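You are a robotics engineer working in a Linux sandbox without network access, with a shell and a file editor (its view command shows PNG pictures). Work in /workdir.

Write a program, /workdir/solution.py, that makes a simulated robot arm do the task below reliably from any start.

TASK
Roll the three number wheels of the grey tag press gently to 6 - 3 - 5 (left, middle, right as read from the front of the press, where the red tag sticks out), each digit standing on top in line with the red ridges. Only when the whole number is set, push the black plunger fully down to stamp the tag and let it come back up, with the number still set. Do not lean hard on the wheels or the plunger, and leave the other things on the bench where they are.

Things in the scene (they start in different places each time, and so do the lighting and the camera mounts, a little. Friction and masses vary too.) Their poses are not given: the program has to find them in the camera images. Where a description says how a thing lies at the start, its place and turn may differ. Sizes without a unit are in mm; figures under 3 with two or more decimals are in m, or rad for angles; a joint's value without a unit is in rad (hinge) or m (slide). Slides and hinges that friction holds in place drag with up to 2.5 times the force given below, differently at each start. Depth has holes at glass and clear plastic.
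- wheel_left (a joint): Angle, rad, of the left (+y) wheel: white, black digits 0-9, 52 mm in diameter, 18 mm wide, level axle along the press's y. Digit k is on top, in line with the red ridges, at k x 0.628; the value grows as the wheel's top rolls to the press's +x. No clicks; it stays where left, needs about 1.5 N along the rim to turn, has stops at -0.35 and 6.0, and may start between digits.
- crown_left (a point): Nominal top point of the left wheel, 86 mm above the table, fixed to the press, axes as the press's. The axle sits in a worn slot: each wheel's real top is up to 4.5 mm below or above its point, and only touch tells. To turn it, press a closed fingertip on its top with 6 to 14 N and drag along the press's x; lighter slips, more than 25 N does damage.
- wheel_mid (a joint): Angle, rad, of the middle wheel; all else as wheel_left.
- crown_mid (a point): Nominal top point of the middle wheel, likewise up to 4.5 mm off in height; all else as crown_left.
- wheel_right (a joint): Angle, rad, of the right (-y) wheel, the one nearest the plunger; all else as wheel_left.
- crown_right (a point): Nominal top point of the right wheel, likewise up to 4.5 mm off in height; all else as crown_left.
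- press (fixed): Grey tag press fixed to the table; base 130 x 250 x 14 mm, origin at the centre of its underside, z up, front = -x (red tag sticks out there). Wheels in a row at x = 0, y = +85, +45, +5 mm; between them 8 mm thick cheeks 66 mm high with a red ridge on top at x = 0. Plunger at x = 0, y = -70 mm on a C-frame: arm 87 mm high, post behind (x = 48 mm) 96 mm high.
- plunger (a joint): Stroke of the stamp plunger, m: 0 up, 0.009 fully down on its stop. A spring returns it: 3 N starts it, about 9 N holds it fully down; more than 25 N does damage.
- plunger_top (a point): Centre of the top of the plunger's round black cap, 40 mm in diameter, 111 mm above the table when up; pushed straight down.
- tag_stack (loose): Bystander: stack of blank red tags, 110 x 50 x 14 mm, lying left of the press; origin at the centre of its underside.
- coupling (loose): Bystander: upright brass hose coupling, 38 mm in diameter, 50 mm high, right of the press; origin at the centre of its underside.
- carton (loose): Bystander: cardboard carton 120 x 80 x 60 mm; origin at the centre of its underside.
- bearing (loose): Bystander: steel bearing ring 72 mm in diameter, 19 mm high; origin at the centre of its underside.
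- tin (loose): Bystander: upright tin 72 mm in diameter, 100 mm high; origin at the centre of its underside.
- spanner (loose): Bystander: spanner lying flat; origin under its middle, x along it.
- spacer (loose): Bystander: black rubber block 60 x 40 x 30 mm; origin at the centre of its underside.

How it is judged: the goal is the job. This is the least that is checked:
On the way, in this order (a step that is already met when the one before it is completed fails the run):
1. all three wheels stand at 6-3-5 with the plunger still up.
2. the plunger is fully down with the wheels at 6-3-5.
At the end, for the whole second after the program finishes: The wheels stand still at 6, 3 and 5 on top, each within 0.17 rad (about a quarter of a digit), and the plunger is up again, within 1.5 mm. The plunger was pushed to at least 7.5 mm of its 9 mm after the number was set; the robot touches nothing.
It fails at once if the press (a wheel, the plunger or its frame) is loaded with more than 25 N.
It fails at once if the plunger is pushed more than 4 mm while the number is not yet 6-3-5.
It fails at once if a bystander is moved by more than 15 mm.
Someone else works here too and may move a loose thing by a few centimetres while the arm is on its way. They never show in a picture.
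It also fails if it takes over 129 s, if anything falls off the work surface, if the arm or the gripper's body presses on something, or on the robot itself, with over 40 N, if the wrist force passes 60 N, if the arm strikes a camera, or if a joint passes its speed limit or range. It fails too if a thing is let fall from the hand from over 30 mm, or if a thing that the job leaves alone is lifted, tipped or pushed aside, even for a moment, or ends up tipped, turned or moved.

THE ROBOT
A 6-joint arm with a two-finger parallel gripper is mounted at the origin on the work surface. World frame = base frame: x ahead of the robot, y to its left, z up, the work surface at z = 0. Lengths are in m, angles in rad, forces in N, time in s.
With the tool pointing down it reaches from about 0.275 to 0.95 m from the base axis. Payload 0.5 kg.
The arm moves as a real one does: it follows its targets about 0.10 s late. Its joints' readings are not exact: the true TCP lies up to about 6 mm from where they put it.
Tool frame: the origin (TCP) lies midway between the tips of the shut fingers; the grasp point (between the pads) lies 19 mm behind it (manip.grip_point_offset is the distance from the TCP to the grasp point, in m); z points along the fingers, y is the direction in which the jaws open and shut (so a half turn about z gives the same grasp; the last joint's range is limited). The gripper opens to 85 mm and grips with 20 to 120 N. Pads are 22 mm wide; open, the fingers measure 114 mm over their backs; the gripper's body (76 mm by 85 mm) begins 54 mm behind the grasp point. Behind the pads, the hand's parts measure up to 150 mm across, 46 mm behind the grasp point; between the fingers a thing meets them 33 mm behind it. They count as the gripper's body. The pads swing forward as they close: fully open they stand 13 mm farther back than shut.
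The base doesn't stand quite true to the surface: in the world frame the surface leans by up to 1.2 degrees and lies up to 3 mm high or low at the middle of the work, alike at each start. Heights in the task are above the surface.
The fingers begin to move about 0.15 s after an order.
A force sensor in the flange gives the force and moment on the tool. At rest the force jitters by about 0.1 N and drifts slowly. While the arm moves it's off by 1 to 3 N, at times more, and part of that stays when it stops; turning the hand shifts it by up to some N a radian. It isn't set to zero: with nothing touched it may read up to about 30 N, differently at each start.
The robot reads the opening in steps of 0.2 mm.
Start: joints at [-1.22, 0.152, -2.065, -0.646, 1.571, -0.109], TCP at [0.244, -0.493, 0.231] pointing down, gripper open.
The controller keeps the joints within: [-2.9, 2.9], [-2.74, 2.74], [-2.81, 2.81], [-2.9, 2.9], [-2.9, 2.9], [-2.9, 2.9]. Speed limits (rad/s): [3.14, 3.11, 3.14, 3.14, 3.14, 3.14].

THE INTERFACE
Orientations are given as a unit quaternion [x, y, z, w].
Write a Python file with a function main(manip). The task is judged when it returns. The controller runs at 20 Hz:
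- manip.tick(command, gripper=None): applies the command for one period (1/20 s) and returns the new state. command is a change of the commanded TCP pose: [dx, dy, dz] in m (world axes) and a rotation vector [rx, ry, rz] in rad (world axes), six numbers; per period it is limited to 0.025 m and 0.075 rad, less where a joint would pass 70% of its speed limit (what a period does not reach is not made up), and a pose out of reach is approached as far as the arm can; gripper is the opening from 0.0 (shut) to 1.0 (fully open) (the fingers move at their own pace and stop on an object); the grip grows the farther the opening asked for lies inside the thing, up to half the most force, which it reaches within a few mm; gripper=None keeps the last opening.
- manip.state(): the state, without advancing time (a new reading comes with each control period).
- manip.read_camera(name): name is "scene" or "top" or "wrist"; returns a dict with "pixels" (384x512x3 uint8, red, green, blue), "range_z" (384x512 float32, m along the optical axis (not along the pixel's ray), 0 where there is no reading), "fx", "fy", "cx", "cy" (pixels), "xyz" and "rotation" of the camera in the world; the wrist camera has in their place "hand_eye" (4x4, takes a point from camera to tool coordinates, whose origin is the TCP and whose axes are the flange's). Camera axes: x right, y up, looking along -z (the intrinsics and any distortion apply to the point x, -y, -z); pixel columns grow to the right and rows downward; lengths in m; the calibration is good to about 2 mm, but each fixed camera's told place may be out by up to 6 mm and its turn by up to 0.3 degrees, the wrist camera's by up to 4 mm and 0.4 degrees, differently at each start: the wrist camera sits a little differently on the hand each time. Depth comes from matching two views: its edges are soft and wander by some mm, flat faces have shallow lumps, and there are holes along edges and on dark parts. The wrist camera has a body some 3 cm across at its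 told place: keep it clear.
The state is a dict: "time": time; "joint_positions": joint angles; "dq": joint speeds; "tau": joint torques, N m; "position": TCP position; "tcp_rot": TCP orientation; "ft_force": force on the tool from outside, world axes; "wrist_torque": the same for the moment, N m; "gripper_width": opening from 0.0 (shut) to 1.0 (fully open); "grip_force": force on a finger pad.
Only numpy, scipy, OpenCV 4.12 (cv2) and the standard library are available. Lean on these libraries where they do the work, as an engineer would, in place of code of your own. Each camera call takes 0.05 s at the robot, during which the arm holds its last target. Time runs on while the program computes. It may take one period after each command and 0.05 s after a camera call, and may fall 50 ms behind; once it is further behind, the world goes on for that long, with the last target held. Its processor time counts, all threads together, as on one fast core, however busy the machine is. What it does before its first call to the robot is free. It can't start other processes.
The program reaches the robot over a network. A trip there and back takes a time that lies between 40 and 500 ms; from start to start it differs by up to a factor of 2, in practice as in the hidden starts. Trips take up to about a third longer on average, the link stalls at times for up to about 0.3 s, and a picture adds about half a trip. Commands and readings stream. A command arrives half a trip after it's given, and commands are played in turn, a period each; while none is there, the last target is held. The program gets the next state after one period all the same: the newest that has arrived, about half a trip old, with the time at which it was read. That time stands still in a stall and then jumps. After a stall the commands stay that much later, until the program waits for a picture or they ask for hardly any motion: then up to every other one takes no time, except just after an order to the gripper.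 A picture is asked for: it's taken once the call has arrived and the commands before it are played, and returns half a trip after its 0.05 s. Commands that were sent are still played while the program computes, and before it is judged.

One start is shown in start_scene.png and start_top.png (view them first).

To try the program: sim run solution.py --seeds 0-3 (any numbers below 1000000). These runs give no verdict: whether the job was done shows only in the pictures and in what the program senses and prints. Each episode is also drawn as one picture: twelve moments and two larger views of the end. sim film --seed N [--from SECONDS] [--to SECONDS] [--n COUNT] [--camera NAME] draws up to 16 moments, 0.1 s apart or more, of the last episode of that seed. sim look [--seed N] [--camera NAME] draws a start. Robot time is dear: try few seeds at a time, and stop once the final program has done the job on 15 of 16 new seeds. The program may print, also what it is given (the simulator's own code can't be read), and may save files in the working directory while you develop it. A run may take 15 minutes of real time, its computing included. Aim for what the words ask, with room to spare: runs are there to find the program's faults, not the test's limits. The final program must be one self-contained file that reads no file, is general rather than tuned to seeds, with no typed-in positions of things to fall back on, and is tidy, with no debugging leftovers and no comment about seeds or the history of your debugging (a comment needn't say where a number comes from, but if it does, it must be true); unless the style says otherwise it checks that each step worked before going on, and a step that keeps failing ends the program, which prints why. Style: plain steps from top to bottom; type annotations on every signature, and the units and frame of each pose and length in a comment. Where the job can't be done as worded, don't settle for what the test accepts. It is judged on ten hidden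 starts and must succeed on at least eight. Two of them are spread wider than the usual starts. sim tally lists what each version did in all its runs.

View /workdir/start_scene.png

View /workdir/start_top.png

```bash
cd /workdir; ls -la; sim --help; sim run --help; sim look --help; sim film --help; nproc; python3 -V
```

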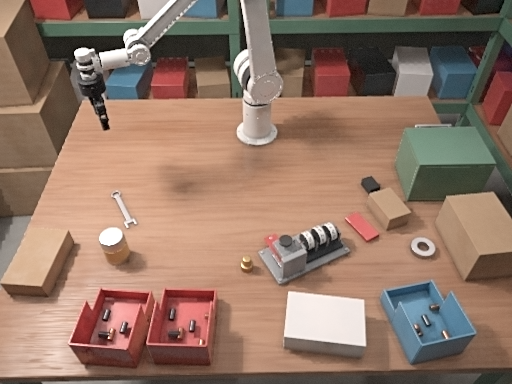

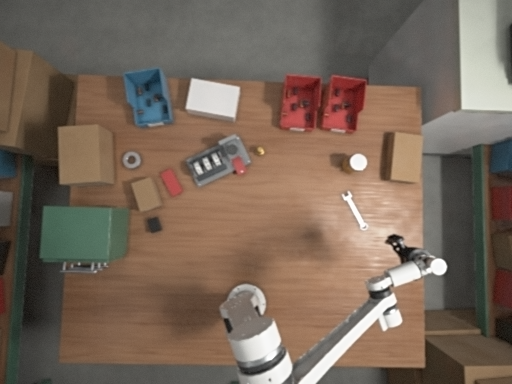

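```text
total 532
drwxr-xr-x  3 agent agent   4096 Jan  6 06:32 .
drwxr-xr-x 23 root  root    4096 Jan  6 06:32 ..
drwxr-xr-x  2 agent agent   4096 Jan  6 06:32 pics
-rw-r--r--  1 agent agent 275916 Jan  1  1970 start_scene.png
-rw-r--r--  1 agent agent 253109 Jan  1  1970 start_top.png
usage: sim [-h] {run,look,film,tally} ...

positional arguments:
  {run,look,film,tally}

options:
  -h, --help            show this help message and exit
usage: sim run [-h] [--seeds SEEDS] [--film] program

positional arguments:
  program

options:
  -h, --help     show this help message and exit
  --seeds SEEDS
  --film
usage: sim look [-h] [--seed SEED] [--camera CAMERA]

options:
  -h, --help       show this help message and exit
  --seed SEED
  --camera CAMERA
usage: sim film [-h] [--seed SEED] [--from START] [--to STOP] [--n N]
                [--camera CAMERA]

options:
  -h, --help       show this help message and exit
  --seed SEED
  --from START
  --to STOP
  --n N
  --camera CAMERA
4
Python 3.13.15
```

```bash
cd /workdir; for s in 1 2 3 4 5 6; do sim look --seed $s --camera top; done; sim look --seed 1 --camera wrist; ls pics; python3 -c "import matplotlib" ; python3 -c "import PIL"; fc-list | head
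```

```text
picture: /workdir/pics/look_1.png
picture: /workdir/pics/look_2.png
picture: /workdir/pics/look_3.png
picture: /workdir/pics/look_4.png
picture: /workdir/pics/look_5.png
picture: /workdir/pics/look_6.png
picture: /workdir/pics/look_7.png
look_1.png
look_2.png
look_3.png
look_4.png
look_5.png
look_6.png
look_7.png
Traceback (most recent call last):
  File "<string>", line 1, in <module>
    import matplotlib
ModuleNotFoundError: No module named 'matplotlib'
bash: fc-list: command not found
```

```bash
cd /workdir; python3 -c "
import cv2,numpy as np
ims=[cv2.imread(f'pics/look_{i}.png') for i in range(1,8)]
print([i.shape for i in ims])
cv2.imwrite('m.png',np.vstack([np.hstack(ims[:3]),np.hstack(ims[3:6])]))"
```

View /workdir/m.png

View /workdir/pics/look_7.png

```text
[(384, 512, 3), (384, 512, 3), (384, 512, 3), (384, 512, 3), (384, 512, 3), (384, 512, 3), (384, 512, 3)]
```

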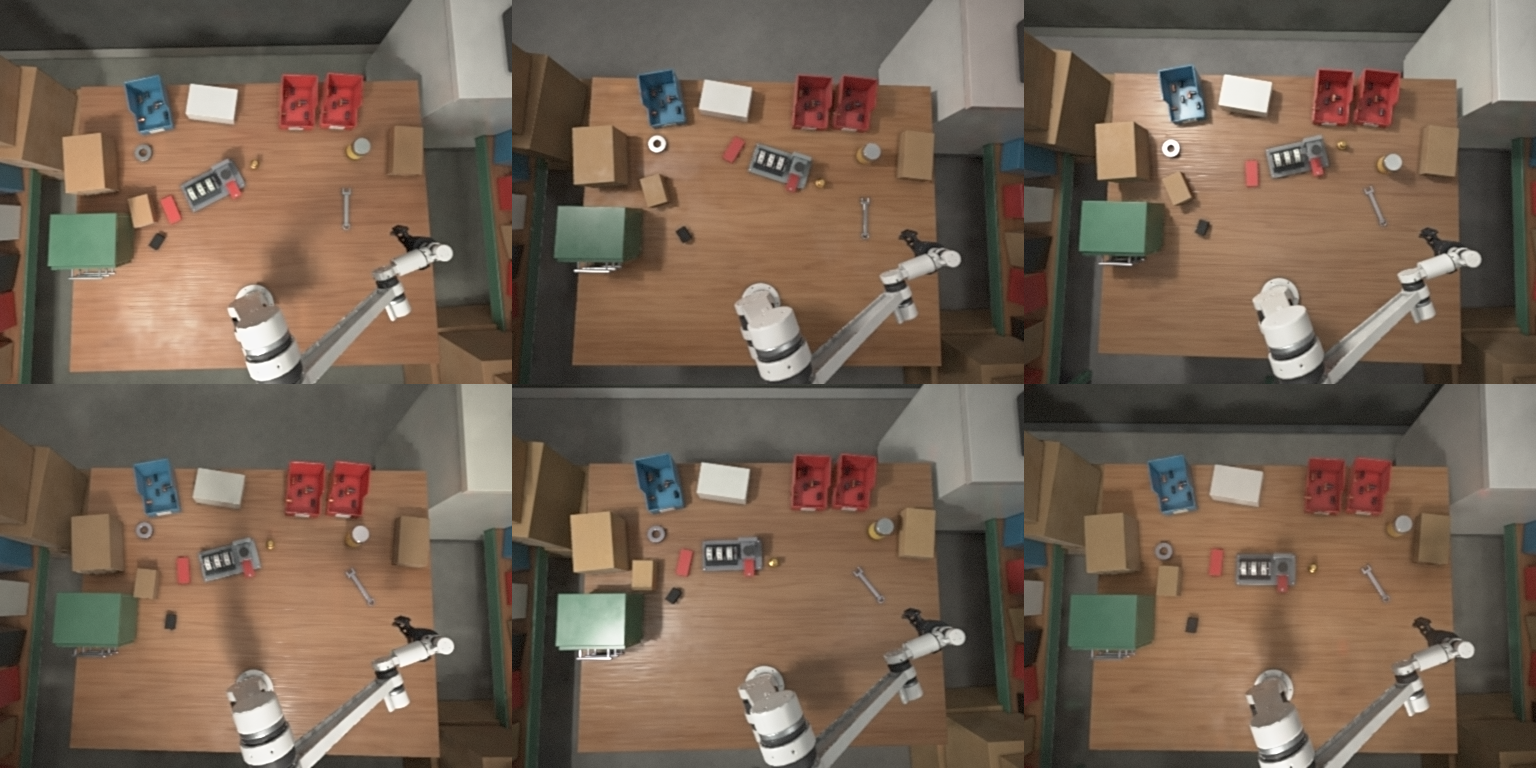

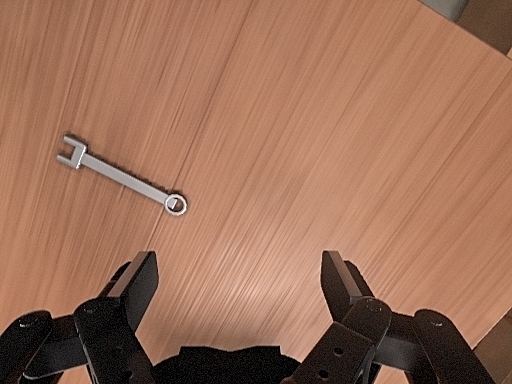

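```bash
cd /workdir; mkdir -p d; cat > c0.py <<'E'
import pickle, numpy as np, time
def main(manip):
    s=manip.state(); print(s); print([a for a in dir(manip) if not a.startswith('_')], manip.grip_point_offset)
    out={'s':s}
    for n in ('top','scene','wrist'):
        c=manip.read_camera(n); out[n]=c
        print(n,{k:v for k,v in c.items() if k not in('pixels','range_z')}, manip.state()['time'])
    for i in range(25): s=manip.tick([0]*6,0.0)
    out['wrist2']=manip.read_camera('wrist'); print(s)
    pickle.dump(out,open(f'd/c0_{time.time_ns()}.pk','wb'))
E
sim run c0.py --seeds 0-3; ls d
```

```text
seed 0: ran (4.78 s)
  peaks (forces smoothed over 0.04 s; joint_speed as a share of its limit): {'wrist_N': 0.09, 'joint_speed': 0.0}
  printed:
    {'time': 0.0, 'joint_positions': array([-1.22020527,  0.15214   , -2.0658424 , -0.64534185,  1.57080508,
           -0.10923106]), 'dq': array([ 0.00107088, -0.00061094, -0.00216801, -0.0007938 , -0.00108053,
            0.00024329]), 'tau': array([-1.23885454e-01, -1.63162573e+01,  1.26429581e+01, -2.05174815e+00,
           -9.08492977e-03,  3.43535481e-03]), 'position': array([ 0.24391111, -0.49238793,  0.23064635]), 'tcp_rot': array([ 8.49643300e-01, -5.27357007e-01, -7.23086714e-04, -5.72236733e-04]), 'ft_force': array([  4.31749159,   7.92629167, -13.25281259]), 'wrist_torque': array([ 0.24939116, -0.02116735,  0.06951567]), 'grip_force': 0.0, 'gripper_width': 1.0011475409836064}
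    ['MotionError', 'grip_point_offset', 'read_camera', 'state', 'tick'] 0.0187
    top {'fx': 293.87092102308935, 'fy': 293.87092102308935, 'cx': 252.13470687783624, 'cy': 190.53596911254118, 'xyz': array([ 0.34705607, -0.01028693,  1.22880954]), 'rotation': array([-0.03530216,  0.0338151 ,  0.70889322, -0.70361972])} 0.375
    scene {'fx': 446.2980246926968, 'fy': 446.2980246926968, 'cx': 256.74079787352025, 'cy': 196.14911918926867, 'xyz': array([ 1.38338344, -0.03099926,  1.14971023]), 'rotation': array([0.25809641, 0.24341994, 0.65226401, 0.66983927])} 0.9083
    wrist {'fx': 286.10255833265404, 'fy': 286.10255833265404, 'cx': 252.58836490407475, 'cy': 190.89454911388066, 'hand_eye': array([[ 8.41709153e-04,  9.46187111e-01,  3.23618977e-01,
             8.33565578e-02],
           [ 9.99999619e-01, -8.70862428e-04, -5.47249375e-05,
             3.64014726e-03],
           [ 2.30047578e-04,  3.23618900e-01, -9.46187484e-01,
            -1.42456752e-01],
           [ 0.00000000e+00,  0.00000000e+00,  0.00000000e+00,
             1.00000000e+00]])} 1.5167
    {'time': 2.725, 'joint_positions': array([-1.22019337,  0.15216204, -2.06502874, -0.64534906,  1.57079546,
           -0.10921617]), 'dq': array([ 2.46774619e-04, -6.48606981e-04,  6.55301798e-04, -1.81767262e-03,
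           -3.83997016e-05,  1.11593489e-03]), 'tau': array([-1.39084822e-01, -1.81083615e+01,  1.32103696e+01, -2.04731083e+00,
           -5.00788489e-03,  1.05097682e-02]), 'position': array([ 0.24404403, -0.49273844,  0.23102613]), 'tcp_rot': array([ 8.49642758e-01, -5.27358427e-01, -4.11680831e-04, -3.22073211e-04]), 'ft_force': array([  4.12142527,   8.03460033, -14.09926512]), 'wrist_torque': array([ 0.26138605, -0.0110883 ,  0.07226932]), 'grip_force': 0.0, 'gripper_width': 0.0}
seed 1: ran (5.25 s)
  peaks (forces smoothed over 0.04 s; joint_speed as a share of its limit): {'wrist_N': 0.09, 'joint_speed': 0.0}
  printed:
    {'time': 0.0, 'joint_positions': array([-1.22019081,  0.15215325, -2.06586257, -0.64535624,  1.57080916,
           -0.10919281]), 'dq': array([-0.0001543 ,  0.00025272, -0.0019067 , -0.00013018,  0.00232874,
            0.00178918]), 'tau': array([-1.22030640e-01, -1.63274733e+01,  1.26471914e+01, -2.05047792e+00,
            3.66792668e-04,  7.97914332e-03]), 'position': array([ 0.24391678, -0.49237791,  0.23063164]), 'tcp_rot': array([ 8.49637019e-01, -5.27367109e-01, -7.29329013e-04, -5.79692406e-04]), 'ft_force': array([ 1.07760191, -7.82154413, -3.42457174]), 'wrist_torque': array([ 0.02572634,  0.01005841, -0.00096075]), 'grip_force': 0.0, 'gripper_width': 1.0011475409836064}
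    ['MotionError', 'grip_point_offset', 'read_camera', 'state', 'tick'] 0.0187
    top {'fx': 293.87092102308935, 'fy': 293.87092102308935, 'cx': 252.13470687783624, 'cy': 190.53596911254118, 'xyz': array([3.29365508e-01, 1.92014640e-04, 1.24976124e+00]), 'rotation': array([-0.04016473,  0.03573256,  0.71326991, -0.69882474])} 0.4333
    scene {'fx': 446.2980246926968, 'fy': 446.2980246926968, 'cx': 256.74079787352025, 'cy': 196.14911918926867, 'xyz': array([ 1.38651428, -0.05224187,  1.11126665]), 'rotation': array([0.26739813, 0.24388172, 0.64075653, 0.67709011])} 1.15
    wrist {'fx': 286.10255833265404, 'fy': 286.10255833265404, 'cx': 252.58836490407475, 'cy': 190.89454911388066, 'hand_eye': array([[ 8.41709153e-04,  9.46187111e-01,  3.23618977e-01,
             8.33569188e-02],
           [ 9.99999619e-01, -8.70862428e-04, -5.47249375e-05,
             3.63962829e-03],
           [ 2.30047578e-04,  3.23618900e-01, -9.46187484e-01,
            -1.42460676e-01],
           [ 0.00000000e+00,  0.00000000e+00,  0.00000000e+00,
             1.00000000e+00]])} 1.8333
    {'time': 3.0583, 'joint_positions': array([-1.22017965,  0.15215134, -2.06502934, -0.64532251,  1.57079708,
           -0.10921318]), 'dq': array([-0.00019742, -0.00095271,  0.00043916,  0.00014725,  0.00053404,
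           -0.0007666 ]), 'tau': array([-1.23528177e-01, -1.80849932e+01,  1.32039955e+01, -2.03319094e+00,
           -1.21389247e-02,  6.87369162e-03]), 'position': array([ 0.24404917, -0.49272968,  0.23102762]), 'tcp_rot': array([ 8.49645583e-01, -5.27353868e-01, -4.17655348e-04, -3.27779178e-04]), 'ft_force': array([ 1.11705058, -7.80591682, -3.27869959]), 'wrist_torque': array([ 0.02032226,  0.00839274, -0.00759204]), 'grip_force': 0.0, 'gripper_width': 0.0}
seed 2: ran (4.53 s)
  peaks (forces smoothed over 0.04 s; joint_speed as a share of its limit): {'wrist_N': 0.09, 'joint_speed': 0.0}
  printed:
    {'time': 0.0, 'joint_positions': array([-1.22017134,  0.15215374, -2.06585327, -0.6453432 ,  1.57079343,
           -0.10918121]), 'dq': array([-0.00037524, -0.00085344,  0.00073287,  0.0005828 ,  0.00147027,
           -0.00105945]), 'tau': array([-1.23854727e-01, -1.63350129e+01,  1.26426238e+01, -2.05191867e+00,
           -8.30881656e-03, -6.14720618e-03]), 'position': array([ 0.24392372, -0.49237571,  0.23063383]), 'tcp_rot': array([ 8.49639095e-01, -5.27363762e-01, -7.35858355e-04, -5.74797187e-04]), 'ft_force': array([ -0.32613285,  -2.76247086, -11.4437768 ]), 'wrist_torque': array([ 0.08354995, -0.16564609,  0.03887133]), 'grip_force': 0.0, 'gripper_width': 1.0011475409836064}
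    ['MotionError', 'grip_point_offset', 'read_camera', 'state', 'tick'] 0.0187
    top {'fx': 293.87092102308935, 'fy': 293.87092102308935, 'cx': 252.13470687783624, 'cy': 190.53596911254118, 'xyz': array([0.34074749, 0.01712327, 1.25524634]), 'rotation': array([ 0.02890205, -0.0437339 , -0.70064806,  0.71157875])} 0.3333
    scene {'fx': 446.2980246926968, 'fy': 446.2980246926968, 'cx': 256.74079787352025, 'cy': 196.14911918926867, 'xyz': array([ 1.40281591, -0.02477937,  1.13567723]), 'rotation': array([0.25305981, 0.2514531 , 0.6487426 , 0.67220912])} 0.8167
    wrist {'fx': 286.10255833265404, 'fy': 286.10255833265404, 'cx': 252.58836490407475, 'cy': 190.89454911388066, 'hand_eye': array([[ 8.41709153e-04,  9.46187111e-01,  3.23618977e-01,
             8.33523071e-02],
           [ 9.99999619e-01, -8.70862428e-04, -5.47249375e-05,
             3.63828919e-03],
           [ 2.30047578e-04,  3.23618900e-01, -9.46187484e-01,
            -1.42465216e-01],
           [ 0.00000000e+00,  0.00000000e+00,  0.00000000e+00,
             1.00000000e+00]])} 1.25
    {'time': 2.5583, 'joint_positions': array([-1.22017837,  0.15213949, -2.06503138, -0.64534757,  1.57081986,
           -0.10920501]), 'dq': array([ 0.0012104 , -0.00014481, -0.00087342, -0.00063418,  0.00022152,
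            0.00126092]), 'tau': array([-1.29889263e-01, -1.80860096e+01,  1.32034128e+01, -2.03575430e+00,
            8.55864889e-03,  9.67756104e-03]), 'position': array([ 0.244056  , -0.49273216,  0.23103696]), 'tcp_rot': array([ 8.49643770e-01, -5.27356805e-01, -3.96908453e-04, -3.25989317e-04]), 'ft_force': array([ -0.18076863,  -2.90464396, -11.34572   ]), 'wrist_torque': array([ 0.0889331 , -0.16253146,  0.03798063]), 'grip_force': 0.0, 'gripper_width': 0.0}
seed 3: ran (4.92 s)
  peaks (forces smoothed over 0.04 s; joint_speed as a share of its limit): {'wrist_N': 0.09, 'joint_speed': 0.0}
  printed:
    {'time': 0.0, 'joint_positions': array([-1.22018537,  0.15215114, -2.06586771, -0.64534484,  1.57082862,
           -0.10920043]), 'dq': array([-6.67007758e-04,  8.25616500e-04, -1.99887410e-04,  9.35471217e-04,
            4.67451857e-05, -6.43394579e-04]), 'tau': array([-1.31013557e-01, -1.63476801e+01,  1.26406969e+01, -2.04232270e+00,
           -4.27260473e-03, -1.21256500e-03]), 'position': array([ 0.24392173, -0.4923707 ,  0.23062857]), 'tcp_rot': array([ 8.49640452e-01, -5.27361566e-01, -7.29008075e-04, -5.91804803e-04]), 'ft_force': array([3.82187585, 0.16748823, 0.71407245]), 'wrist_torque': array([-0.01053755, -0.04908229,  0.03643274]), 'grip_force': 0.0, 'gripper_width': 1.0011475409836064}
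    ['MotionError', 'grip_point_offset', 'read_camera', 'state', 'tick'] 0.0187
    top {'fx': 293.87092102308935, 'fy': 293.87092102308935, 'cx': 252.13470687783624, 'cy': 190.53596911254118, 'xyz': array([3.53769035e-01, 3.20874041e-04, 1.25619624e+00]), 'rotation': array([ 0.03055465, -0.02084723, -0.69844309,  0.71470907])} 0.3833
    scene {'fx': 446.2980246926968, 'fy': 446.2980246926968, 'cx': 256.74079787352025, 'cy': 196.14911918926867, 'xyz': array([ 1.40202887, -0.04022561,  1.13687644]), 'rotation': array([0.25588984, 0.24756862, 0.64890583, 0.67242204])} 1.025
    wrist {'fx': 286.10255833265404, 'fy': 286.10255833265404, 'cx': 252.58836490407475, 'cy': 190.89454911388066, 'hand_eye': array([[ 8.41709153e-04,  9.46187111e-01,  3.23618977e-01,
             8.33551631e-02],
           [ 9.99999619e-01, -8.70862428e-04, -5.47249375e-05,
             3.63955526e-03],
           [ 2.30047578e-04,  3.23618900e-01, -9.46187484e-01,
            -1.42459335e-01],
           [ 0.00000000e+00,  0.00000000e+00,  0.00000000e+00,
             1.00000000e+00]])} 1.5833
    {'time': 2.8167, 'joint_positions': array([-1.22020124,  0.15215555, -2.06502056, -0.64535265,  1.5708032 ,
           -0.10921082]), 'dq': array([-0.00116699,  0.00014388, -0.00022529, -0.00015663,  0.00043384,
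           -0.00134362]), 'tau': array([-1.28975707e-01, -1.80943789e+01,  1.31999560e+01, -2.04040747e+00,
           -2.23689756e-02,  4.15194481e-03]), 'position': array([ 0.24404332, -0.49274422,  0.23103416]), 'tcp_rot': array([ 8.49639277e-01, -5.27364045e-01, -4.02105669e-04, -3.19487005e-04]), 'ft_force': array([ 3.54008022, -0.23944154,  0.78227126]), 'wrist_torque': array([-0.01030772, -0.05146593,  0.0231981 ]), 'grip_force': 0.0, 'gripper_width': 0.0}
seed 0 drawn, picture: /workdir/pics/film_4_0.png
seed 1 drawn, picture: /workdir/pics/film_4_1.png
seed 2 drawn, picture: /workdir/pics/film_4_2.png
seed 3 drawn, picture: /workdir/pics/film_4_3.png
4 run
c0_1799217214019232852.pk
c0_1799217214122606069.pk
c0_1799217214817624851.pk
c0_1799217216318200066.pk
```

```bash
cd /workdir; cat > v0.py <<'E'
import pickle,glob,cv2,numpy as np
from scipy.spatial.transform import Rotation as R
def cloud(c):
    v,u=np.mgrid[:384,:512]; d=c['range_z']
    p=np.stack([(u-c['cx'])/c['fx']*d,-(v-c['cy'])/c['fy']*d,-d],-1)
    return p@R.from_quat(c['rotation']).as_matrix().T+c['xyz']
rows=[]
for f in sorted(glob.glob('d/c0*'))[:3]:
    o=pickle.load(open(f,'rb')); row=[]
    for n,sl in(('top',np.s_[120:220,160:320]),('scene',np.s_[200:300,200:360])):
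        c=o[n];P=cloud(c)
        z=cv2.applyColorMap(np.clip((P[...,2]+.02)/.14*255,0,255).astype('u1'),cv2.COLORMAP_TURBO); z[c['range_z']==0]=0
        for im in (c['pixels'][...,::-1],z): row.append(cv2.resize(im[sl],None,fx=3,fy=3,interpolation=cv2.INTER_NEAREST))
    rows.append(np.hstack(row))
cv2.imwrite('m.png',np.vstack(rows))
cv2.imwrite('m2.png',cv2.resize(o['wrist2']['pixels'][...,::-1],None,fx=2,fy=2))
E
python3 v0.py
```

View /workdir/m.png

View /workdir/m2.png

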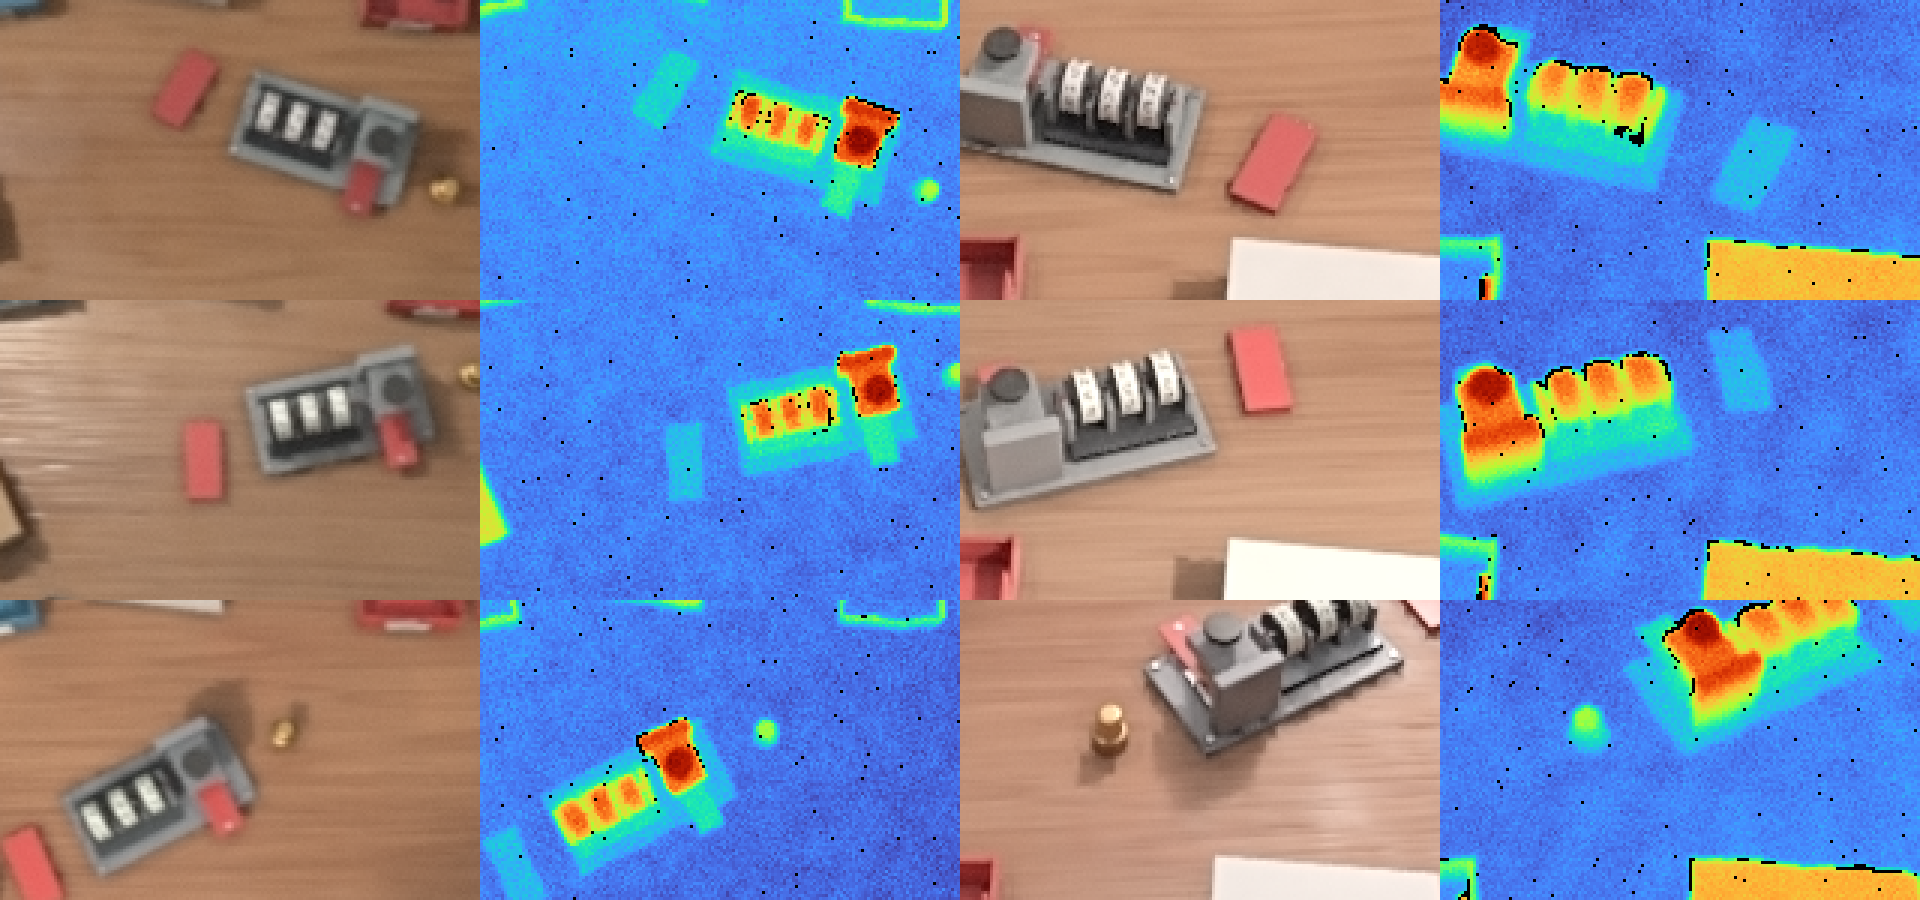

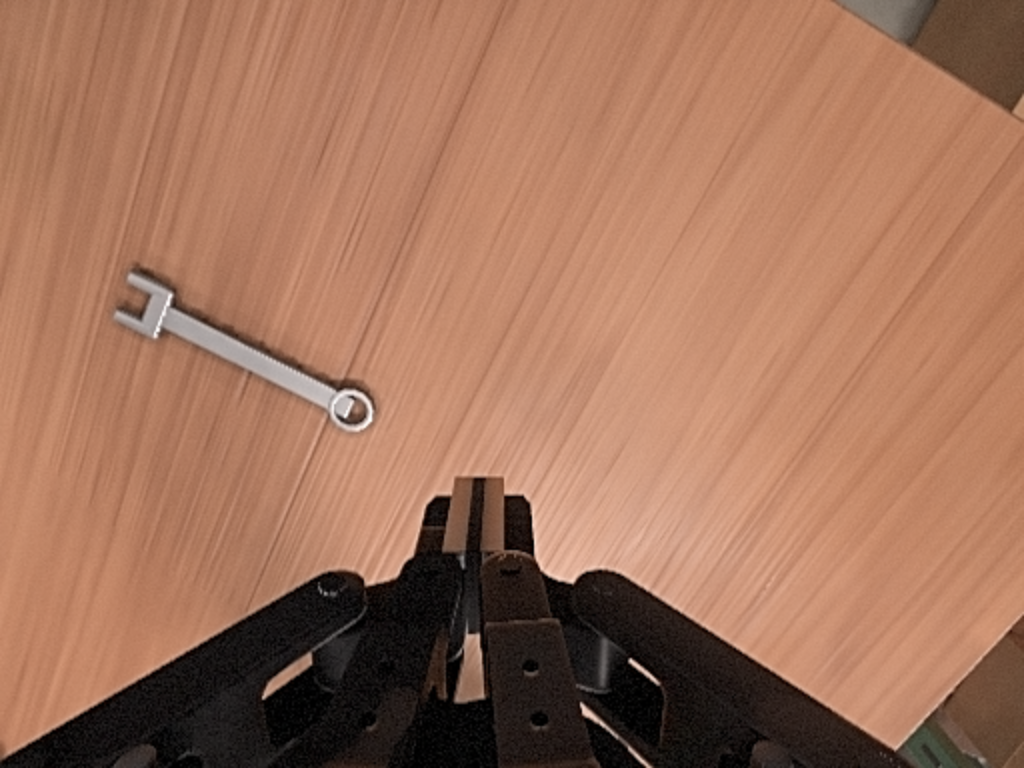

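```bash
cd /workdir; cat > base.py <<'E'
import pickle, numpy as np, time, cv2
from scipy.spatial.transform import Rotation as R
def cloud(c):
    v,u=np.mgrid[:384,:512]; d=c['range_z']
    p=np.stack([(u-c['cx'])/c['fx']*d,-(v-c['cy'])/c['fy']*d,-d],-1)
    return (p@R.from_quat(c['rotation']).as_matrix().T+c['xyz'])[d>0]
def model(x,y):
    h=np.zeros_like(x)
    h[(abs(x)<.065)&(abs(y)<.125)]=.014
    h[(abs(x)<.045)&(abs(y-.045)<.066)]=.024
    h[(abs(x)<.025)&(abs(y-.045)<.064)]=.062
    for wy in(.085,.045,.005):
        m=(abs(x)<.026)&(abs(y-wy)<.009); h[m]=.06+np.sqrt(.026**2-x[m]**2)
    h[(x>-.025)&(x<.04)&(abs(y+.07)<.028)]=.087
    h[(abs(x-.048)<.01)&(abs(y+.07)<.04)]=.096
    h[np.hypot(x,y+.07)<.02]=.111
    return h
def coarse(c):
    from scipy import ndimage
    P=cloud(c); g=.005
    P=P[(P[:,0]>.15)&(P[:,0]<1.05)&(abs(P[:,1])<.6)&(P[:,2]>-.05)]
    ij=np.round((P[:,:2]-[.15,-.6])/g).astype(int)
    H=np.full((181,241),-1,'f4'); np.maximum.at(H,(ij[:,0],ij[:,1]),P[:,2])
    H=H[tuple(ndimage.distance_transform_edt(H<-.5,return_distances=False,return_indices=True))]
    H=np.clip(H,0,.15)
    X,Y=np.mgrid[-28:29,-28:29]*g; best=[]
    for a in np.radians(np.arange(-180,180,4)):
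        x,y=np.cos(a)*X+np.sin(a)*Y,-np.sin(a)*X+np.cos(a)*Y
        m=((abs(x)<.075)&(abs(y)<.13)).astype('f4')
        e=cv2.matchTemplate(H,model(x,y).astype('f4'),cv2.TM_SQDIFF,mask=m)/m.sum()
        i,j=np.unravel_index(e.argmin(),e.shape); best.append((np.sqrt(e[i,j]),.15+(i+28)*g,-.6+(j+28)*g,a))
    return min(best),best
def down(yaw): return R.from_euler('z',yaw)*R.from_quat([1,0,0,0])
class Arm:
    def __init__(s,m):
        s.m=m; s.s=m.state(); s.p=s.s['position'].copy(); s.r=R.from_quat(s.s['tcp_rot']); s.log=[]
    def step(s,p,r):
        s.s=s.m.tick(np.r_[p-s.p,(r*s.r.inv()).as_rotvec()],0.0); s.p=np.array(p); s.r=r; s.log.append((s.p,s.s))
    def move(s,p,r=None,v=.3):
        r=s.r if r is None else r
        p0,r0=s.p,s.r; rv=(r*r0.inv()).as_rotvec()
        n=int(max(np.linalg.norm(p-p0)/v,np.linalg.norm(rv)/.9,.2)*20*1.5)+1
        for i in range(1,n+1):
            u=i/n;u=u*u*(3-2*u); s.step(p0+(p-p0)*u,R.from_rotvec(rv*u)*r0)
    def wait(s,n):
        for i in range(n): s.step(s.p,s.r)
if __name__=='__main__':
    import glob
    for f in sorted(glob.glob('d/c0*')):
        t=time.process_time(); b,a=coarse(pickle.load(open(f,'rb'))['top']); print(b,[x for x in sorted(a) if abs(x[3]-b[3])>.5][0],time.process_time()-t)
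E
python3 base.py
sed '/^if __name__/,$d' base.py > c1.py; cat >> c1.py <<'E'
def main(manip):
    a=Arm(manip); top=manip.read_camera('top'); (e,x,y,yaw),_=coarse(top); print(e,x,y,yaw)
    Rz=R.from_euler('z',yaw); W=lambda *p: Rz.apply(p)+[x,y,0]
    out={'pose':(x,y,yaw),'top':top,'v':[]}
    for p in [(-.06,0,.2),(-.06,.045,.13),(-.06,.045,.10),(-.03,.045,.10),(0,.045,.10)]:
        a.move(W(*p),down(yaw)); a.wait(8); c=manip.read_camera('wrist'); a.wait(1); out['v'].append((c,a.s)); print(a.s['time'],a.s['position']-a.p,a.s['ft_force'])
    a.wait(10); f0=a.s['ft_force'].copy(); n0=len(a.log)
    while a.p[2]>.07:
        a.step(a.p-[0,0,.0002],a.r)
        if a.s['ft_force'][2]-f0[2]>3: break
    a.wait(20)
    for k in range(6):
        if a.s['ft_force'][2]-f0[2]>8: break
        a.step(a.p-[0,0,.0003],a.r); a.wait(14)
    out['v'].append((manip.read_camera('wrist'),a.s))
    for k in range(20): a.step(a.p+Rz.apply([.0004,0,0]),a.r)
    a.wait(15)
    out['v'].append((manip.read_camera('wrist'),a.s))
    for k in range(16): a.step(a.p+Rz.apply([-.001,0,0]),a.r)
    a.wait(15)
    out['v'].append((manip.read_camera('wrist'),a.s))
    a.move(a.p+[0,0,.015]); a.wait(10)
    out['v'].append((manip.read_camera('wrist'),a.s))
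    out['log']=a.log[n0:]; out['f0']=f0
    pickle.dump(out,open(f'd/c1_{x:.3f}_{y:.3f}.pk','wb'))
E
```

```text
(np.float32(0.017319702), np.float64(0.58), np.float64(-0.07499999999999996), np.float64(-0.2792526803190927)) (np.float32(0.030314252), np.float64(0.685), np.float64(-0.39499999999999996), np.float64(-1.0471975511965976)) 2.2450680280000004
(np.float32(0.017471412), np.float64(0.59), np.float64(-0.06999999999999995), np.float64(0.2792526803190927)) (np.float32(0.030863909), np.float64(0.475), np.float64(0.45000000000000007), np.float64(-1.2566370614359172)) 2.009902827
(np.float32(0.016547825), np.float64(0.49), np.float64(0.17500000000000004), np.float64(0.4188790204786391)) (np.float32(0.031605516), np.float64(0.88), np.float64(0.39), np.float64(1.8849555921538759)) 2.18186152
(np.float32(0.017338516), np.float64(0.535), np.float64(-0.06999999999999995), np.float64(-0.06981317007977318)) (np.float32(0.0296534), np.float64(0.48), np.float64(0.41500000000000015), np.float64(-1.6057029118347832)) 2.166666256
```

```bash
cd /workdir; sim run c1.py --seeds 0-1; cat > v1.py <<'E'
import pickle,glob,cv2,numpy as np
np.set_printoptions(precision=2,suppress=True,linewidth=150)
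for k,f in enumerate(sorted(glob.glob('d/c1*'))):
    o=pickle.load(open(f,'rb'))
    ims=[c['pixels'][...,::-1] for c,s in o['v']]
    cv2.imwrite(f'm{k}.png',np.vstack([np.hstack(ims[i:i+3]) for i in(0,3,6)]))
    from scipy.spatial.transform import Rotation as R
    Ri=R.from_euler('z',-o['pose'][2]); c=np.r_[o['pose'][:2],0]
    for p,s in o['log'][40::3]: print(round(s['time'],2),Ri.apply(p-c)*1e3,Ri.apply(s['position']-c)*1e3,Ri.apply(s['ft_force']-o['f0']))
E
python3 v1.py
```

View /workdir/m0.png

```text
seed 0: ran (24.64 s, 0.92 s of it while the program computed)
  peaks (forces smoothed over 0.04 s; joint_speed as a share of its limit): {'wrist_N': 17.34, 'joint_speed': 0.22}
  printed:
    0.017338516 0.535 -0.06999999999999995 -0.06981317007977318
    4.8333 [ 0.00012024 -0.00055063  0.00065291] [ -2.97255951   5.26017845 -13.64202404]
    6.275 [ 0.00041339 -0.00043755  0.00068122] [ -2.63201318   5.84156073 -13.65237491]
    7.675 [-4.59976627e-05 -3.61599230e-04  8.24822189e-04] [ -2.56823022   6.03033881 -13.24552395]
    9.025 [ 4.22842472e-04 -5.10448111e-04 -9.35050442e-05] [ -2.82517252   5.58702965 -13.41486853]
    10.375 [ 0.00048227 -0.00048375  0.00053268] [ -2.89189165   5.4612114  -12.59998603]
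seed 1: ran (24.85 s, 0.72 s of it while the program computed)
  peaks (forces smoothed over 0.04 s; joint_speed as a share of its limit): {'wrist_N': 19.22, 'joint_speed': 0.25}
  printed:
    0.016547825 0.49 0.17500000000000004 0.4188790204786391
    5.6833 [ 0.00015344 -0.00061213  0.00058552] [ 1.98732623 -0.85961472 -3.06097287]
    7.2333 [ 0.00025222 -0.00021596  0.00072587] [ 2.81741681 -0.94699392 -3.27403292]
    8.65 [-5.27452298e-05 -3.30387011e-04  8.92918375e-04] [ 2.36952926 -0.64324469 -3.10070889]
    10.0917 [ 3.95476684e-04 -4.79005853e-04 -3.04502852e-05] [ 1.97749801 -0.77415216 -3.12070951]
    11.575 [ 0.00047242 -0.00038934  0.00056997] [ 2.49547837 -0.85272423 -3.52162938]
seed 0 drawn, picture: /workdir/pics/film_6_0.png
seed 1 drawn, picture: /workdir/pics/film_6_1.png
2 run
14.13 [ 0.  45.  91.8] [-0.05 44.49 94.71] [0.14 0.35 0.21]
14.28 [ 0.  45.  91.2] [-0.05 44.5  94.14] [0.23 0.36 0.44]
14.35 [ 0.  45.  90.6] [-0.06 44.47 93.84] [0.03 0.08 0.52]
14.58 [ 0. 45. 90.] [-0.05 44.49 92.91] [-0.16  0.51  0.15]
14.72 [ 0.  45.  89.4] [-0.04 44.54 92.37] [0.06 0.22 0.47]
14.88 [ 0.  45.  88.8] [-0.04 44.52 91.71] [0.23 0.31 0.48]
15.02 [ 0.  45.  88.2] [-0.04 44.54 91.18] [-0.22 -0.27  0.51]
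15.18 [ 0.  45.  87.6] [-0.04 44.54 90.51] [-0.27 -0.14  0.37]
15.32 [ 0. 45. 87.] [-0.04 44.53 89.98] [ 0.1   0.16 -0.03]
15.45 [ 0.  45.  86.4] [-0.04 44.53 89.43] [-0.2  -0.33  0.73]
15.56 [ 0. 45. 86.] [ 0.14 44.52 89.26] [-2.89  0.03  4.78]
15.76 [ 0. 45. 86.] [ 0.66 44.5  89.13] [-3.89  1.27  8.59]
15.87 [ 0. 45. 86.] [ 1.   44.49 89.09] [-4.32  1.11 10.42]
16.02 [ 0. 45. 86.] [ 1.45 44.48 89.01] [-4.24  1.56 13.13]
16.23 [ 0. 45. 86.] [ 1.83 44.49 88.93] [-4.29  1.61 14.77]
16.38 [ 0. 45. 86.] [ 1.85 44.48 88.95] [-4.15  1.55 14.69]
16.52 [ 0. 45. 86.] [ 1.84 44.48 88.94] [-4.22  1.63 14.49]
17.31 [ 0.8 45.  86. ] [ 1.84 44.49 88.94] [-4.16  1.75 14.61]
17.5 [ 2. 45. 86.] [ 1.84 44.48 88.94] [-4.19  1.64 14.62]
17.61 [ 3.2 45.  86. ] [ 1.84 44.49 88.95] [-4.38  1.79 14.75]
17.81 [ 4.4 45.  86. ] [ 1.87 44.5  88.86] [-4.08  1.8  17.72]
17.93 [ 5.6 45.  86. ] [ 2.14 44.49 88.8 ] [-3.84  2.44 19.39]
18.1 [ 6.8 45.  86. ] [ 3.47 44.47 88.77] [-3.07  2.33 17.22]
18.23 [ 8. 45. 86.] [ 4.58 44.43 88.71] [-3.2  2.4 16.1]
18.4 [ 8. 45. 86.] [ 5.83 44.51 88.57] [-2.21  1.82 14.92]
18.54 [ 8. 45. 86.] [ 6.84 44.53 88.43] [-2.26  2.26 14.22]
18.66 [ 8. 45. 86.] [ 7.65 44.55 88.29] [-1.68  1.93 13.27]
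18.77 [ 8. 45. 86.] [ 8.31 44.56 88.17] [-1.14  2.15 12.62]
18.95 [ 8. 45. 86.] [ 8.47 44.56 88.11] [-1.1   1.83 12.3 ]
19.78 [ 5. 45. 86.] [ 8.49 44.55 88.13] [-1.44  1.76 12.57]
19.95 [ 2. 45. 86.] [ 8.46 44.54 88.12] [-1.35  1.87 12.52]
20.06 [-1. 45. 86.] [ 8.45 44.56 88.11] [-1.4   2.   12.61]
20.18 [-4. 45. 86.] [ 8.48 44.55 88.13] [-1.43  1.62 12.31]
20.37 [-7. 45. 86.] [ 8.01 44.61 88.15] [ 4.09  1.54 13.12]
20.48 [-8. 45. 86.] [ 6.61 44.72 88.47] [ 5.68  0.31 12.2 ]
20.68 [-8. 45. 86.] [ 3.03 44.88 88.84] [ 4.42 -2.48 15.09]
20.83 [-8. 45. 86.] [-0.15 44.87 88.94] [ 3.37 -3.89 15.57]
20.98 [-8. 45. 86.] [-2.19 44.86 88.92] [ 3.75 -4.35 15.12]
21.14 [-8. 45. 86.] [-2.27 44.87 88.91] [ 3.63 -4.42 15.13]
21.93 [-8.   45.   88.97] [-2.25 44.88 88.93] [ 3.67 -4.27 14.99]
22.08 [-8.   45.   98.03] [-2.27 44.88 88.91] [ 3.7  -4.19 15.08]
22.26 [ -8.  45. 101.] [-2.26 44.88 88.93] [ 3.87 -4.17 15.03]
22.41 [ -8.  45. 101.] [-4.02 45.15 89.27] [ 3.55 -1.41  3.61]
22.47 [ -8.  45. 101.] [-7.03 45.71 89.62] [ 0.31 -0.38  0.01]
22.69 [ -8.  45. 101.] [ -9.3   45.99 100.15] [ 0.28 -0.41  0.58]
12.92 [-0.  45.  91.8] [ 0.21 44.57 94.33] [ 0.24  0.12 -0.5 ]
13.03 [-0.  45.  91.2] [ 0.21 44.57 93.87] [ 0.5   0.12 -0.26]
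13.22 [-0.  45.  90.6] [ 0.2  44.59 93.08] [ 0.22 -0.13 -0.26]
13.32 [-0. 45. 90.] [ 0.21 44.58 92.7 ] [ 0.04 -0.33 -0.46]
13.52 [-0.  45.  89.4] [ 0.21 44.58 91.92] [-0.45  0.48 -0.11]
13.62 [-0.  45.  88.8] [ 0.21 44.57 91.49] [-0.24 -0.11 -0.52]
13.81 [-0.  45.  88.2] [ 0.2  44.58 90.74] [-0.2  -0.   -0.37]
13.97 [-0.  45.  87.6] [ 0.21 44.57 90.12] [-0.55  0.15 -0.06]
14.09 [-0. 45. 87.] [ 0.22 44.56 89.63] [-0.36  0.32 -0.35]
14.28 [-0.  45.  86.4] [ 0.21 44.58 88.89] [-0.23  0.2  -0.26]
14.43 [-0.  45.  85.8] [ 0.21 44.58 88.29] [-0.18  0.05 -0.45]
14.53 [-0.  45.  85.2] [ 0.22 44.58 87.89] [-0.17  0.05 -0.06]
14.71 [-0.  45.  84.6] [ 0.21 44.56 87.16] [-0.06  0.04 -0.59]
14.87 [-0. 45. 84.] [ 0.2  44.59 86.52] [-0.13  0.05 -0.74]
15.0 [-0.  45.  83.4] [ 0.2  44.57 85.98] [-0.1  -0.02 -0.7 ]
15.16 [-0.  45.  82.8] [ 0.21 44.57 85.36] [-0.35 -0.   -0.53]
15.32 [-0.  45.  82.2] [ 0.21 44.57 84.68] [-0.11 -0.1  -0.43]
15.45 [-0.  45.  81.6] [ 0.21 44.58 84.2 ] [ 0.08  0.07 -0.41]
15.57 [-0. 45. 81.] [ 0.21 44.57 83.71] [-0.13 -0.53 -0.22]
15.78 [-0.  45.  80.6] [ 0.64 44.57 83.48] [-1.39  0.79  4.54]
15.9 [-0.  45.  80.6] [ 1.06 44.56 83.41] [-1.39  1.3   6.95]
16.07 [-0.  45.  80.6] [ 1.57 44.53 83.31] [-1.15  2.08  9.71]
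16.15 [-0.  45.  80.6] [ 1.79 44.51 83.27] [-1.07  2.3  10.39]
16.35 [-0.  45.  80.6] [ 1.91 44.52 83.27] [-0.96  2.56 10.82]
16.51 [-0.  45.  80.6] [ 1.9  44.51 83.26] [-1.06  2.52 10.71]
16.68 [-0.  45.  80.6] [ 1.91 44.54 83.27] [-0.94  2.47 10.86]
17.37 [ 0.8 45.  80.6] [ 1.9  44.51 83.26] [-1.05  2.47 10.72]
17.53 [ 2.  45.  80.6] [ 1.9  44.51 83.27] [-0.93  2.45 10.52]
17.71 [ 3.2 45.  80.6] [ 1.9  44.5  83.27] [-1.11  2.25 10.65]
17.8 [ 4.4 45.  80.6] [ 1.99 44.5  83.16] [-0.69  2.94 14.37]
17.99 [ 5.6 45.  80.6] [ 3.08 44.49 83.08] [-0.27  3.46 12.69]
18.12 [ 6.8 45.  80.6] [ 3.99 44.49 82.95] [ 0.25  3.85 11.2 ]
18.3 [ 8.  45.  80.6] [ 5.28 44.57 82.72] [0.79 2.77 9.98]
18.38 [ 8.  45.  80.6] [ 5.72 44.56 82.61] [0.32 2.83 9.78]
18.57 [ 8.  45.  80.6] [ 6.72 44.59 82.38] [0.39 2.79 9.2 ]
18.73 [ 8.  45.  80.6] [ 7.71 44.62 82.1 ] [0.21 3.17 7.73]
18.9 [ 8.  45.  80.6] [ 8.09 44.64 81.98] [0.47 2.92 7.27]
19.05 [ 8.  45.  80.6] [ 8.08 44.63 81.97] [0.71 2.86 7.47]
19.74 [ 5.  45.  80.6] [ 8.08 44.65 81.97] [0.4  2.82 7.47]
19.9 [ 2.  45.  80.6] [ 8.08 44.64 81.96] [0.34 3.03 7.37]
20.05 [-1.  45.  80.6] [ 8.08 44.64 81.98] [0.4  2.93 7.31]
20.2 [-4.  45.  80.6] [ 7.93 44.66 81.95] [3.51 2.73 9.02]
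20.35 [-7.  45.  80.6] [ 6.68 44.73 82.27] [ 5.23  1.46 10.43]
20.51 [-8.  45.  80.6] [ 4.45 44.79 82.81] [ 5.24 -0.35 11.62]
20.66 [-8.  45.  80.6] [ 2.28 44.78 83.14] [ 4.76 -1.22 13.4 ]
20.78 [-8.  45.  80.6] [-0.16 44.73 83.33] [ 2.76 -2.29 15.5 ]
20.96 [-8.  45.  80.6] [-2.33 44.73 83.4 ] [ 2.08 -3.12 15.98]
21.05 [-8.  45.  80.6] [-2.34 44.72 83.39] [ 1.92 -3.12 16.01]
21.82 [-8.   45.   83.57] [-2.34 44.71 83.4 ] [ 2.05 -3.11 15.93]
21.98 [-8.   45.   92.63] [-2.32 44.72 83.42] [ 1.99 -3.02 16.12]
22.12 [-8.  45.  95.6] [-2.37 44.71 83.44] [ 2.03 -3.19 14.01]
22.15 [-8.  45.  95.6] [-2.46 44.71 83.49] [ 2.16 -3.13 10.16]
22.4 [-8.  45.  95.6] [-8.92 45.6  89.66] [-0.2   0.7  -0.52]
22.57 [-8.  45.  95.6] [-9.06 45.75 94.35] [ 0.05  0.22 -0.78]
```

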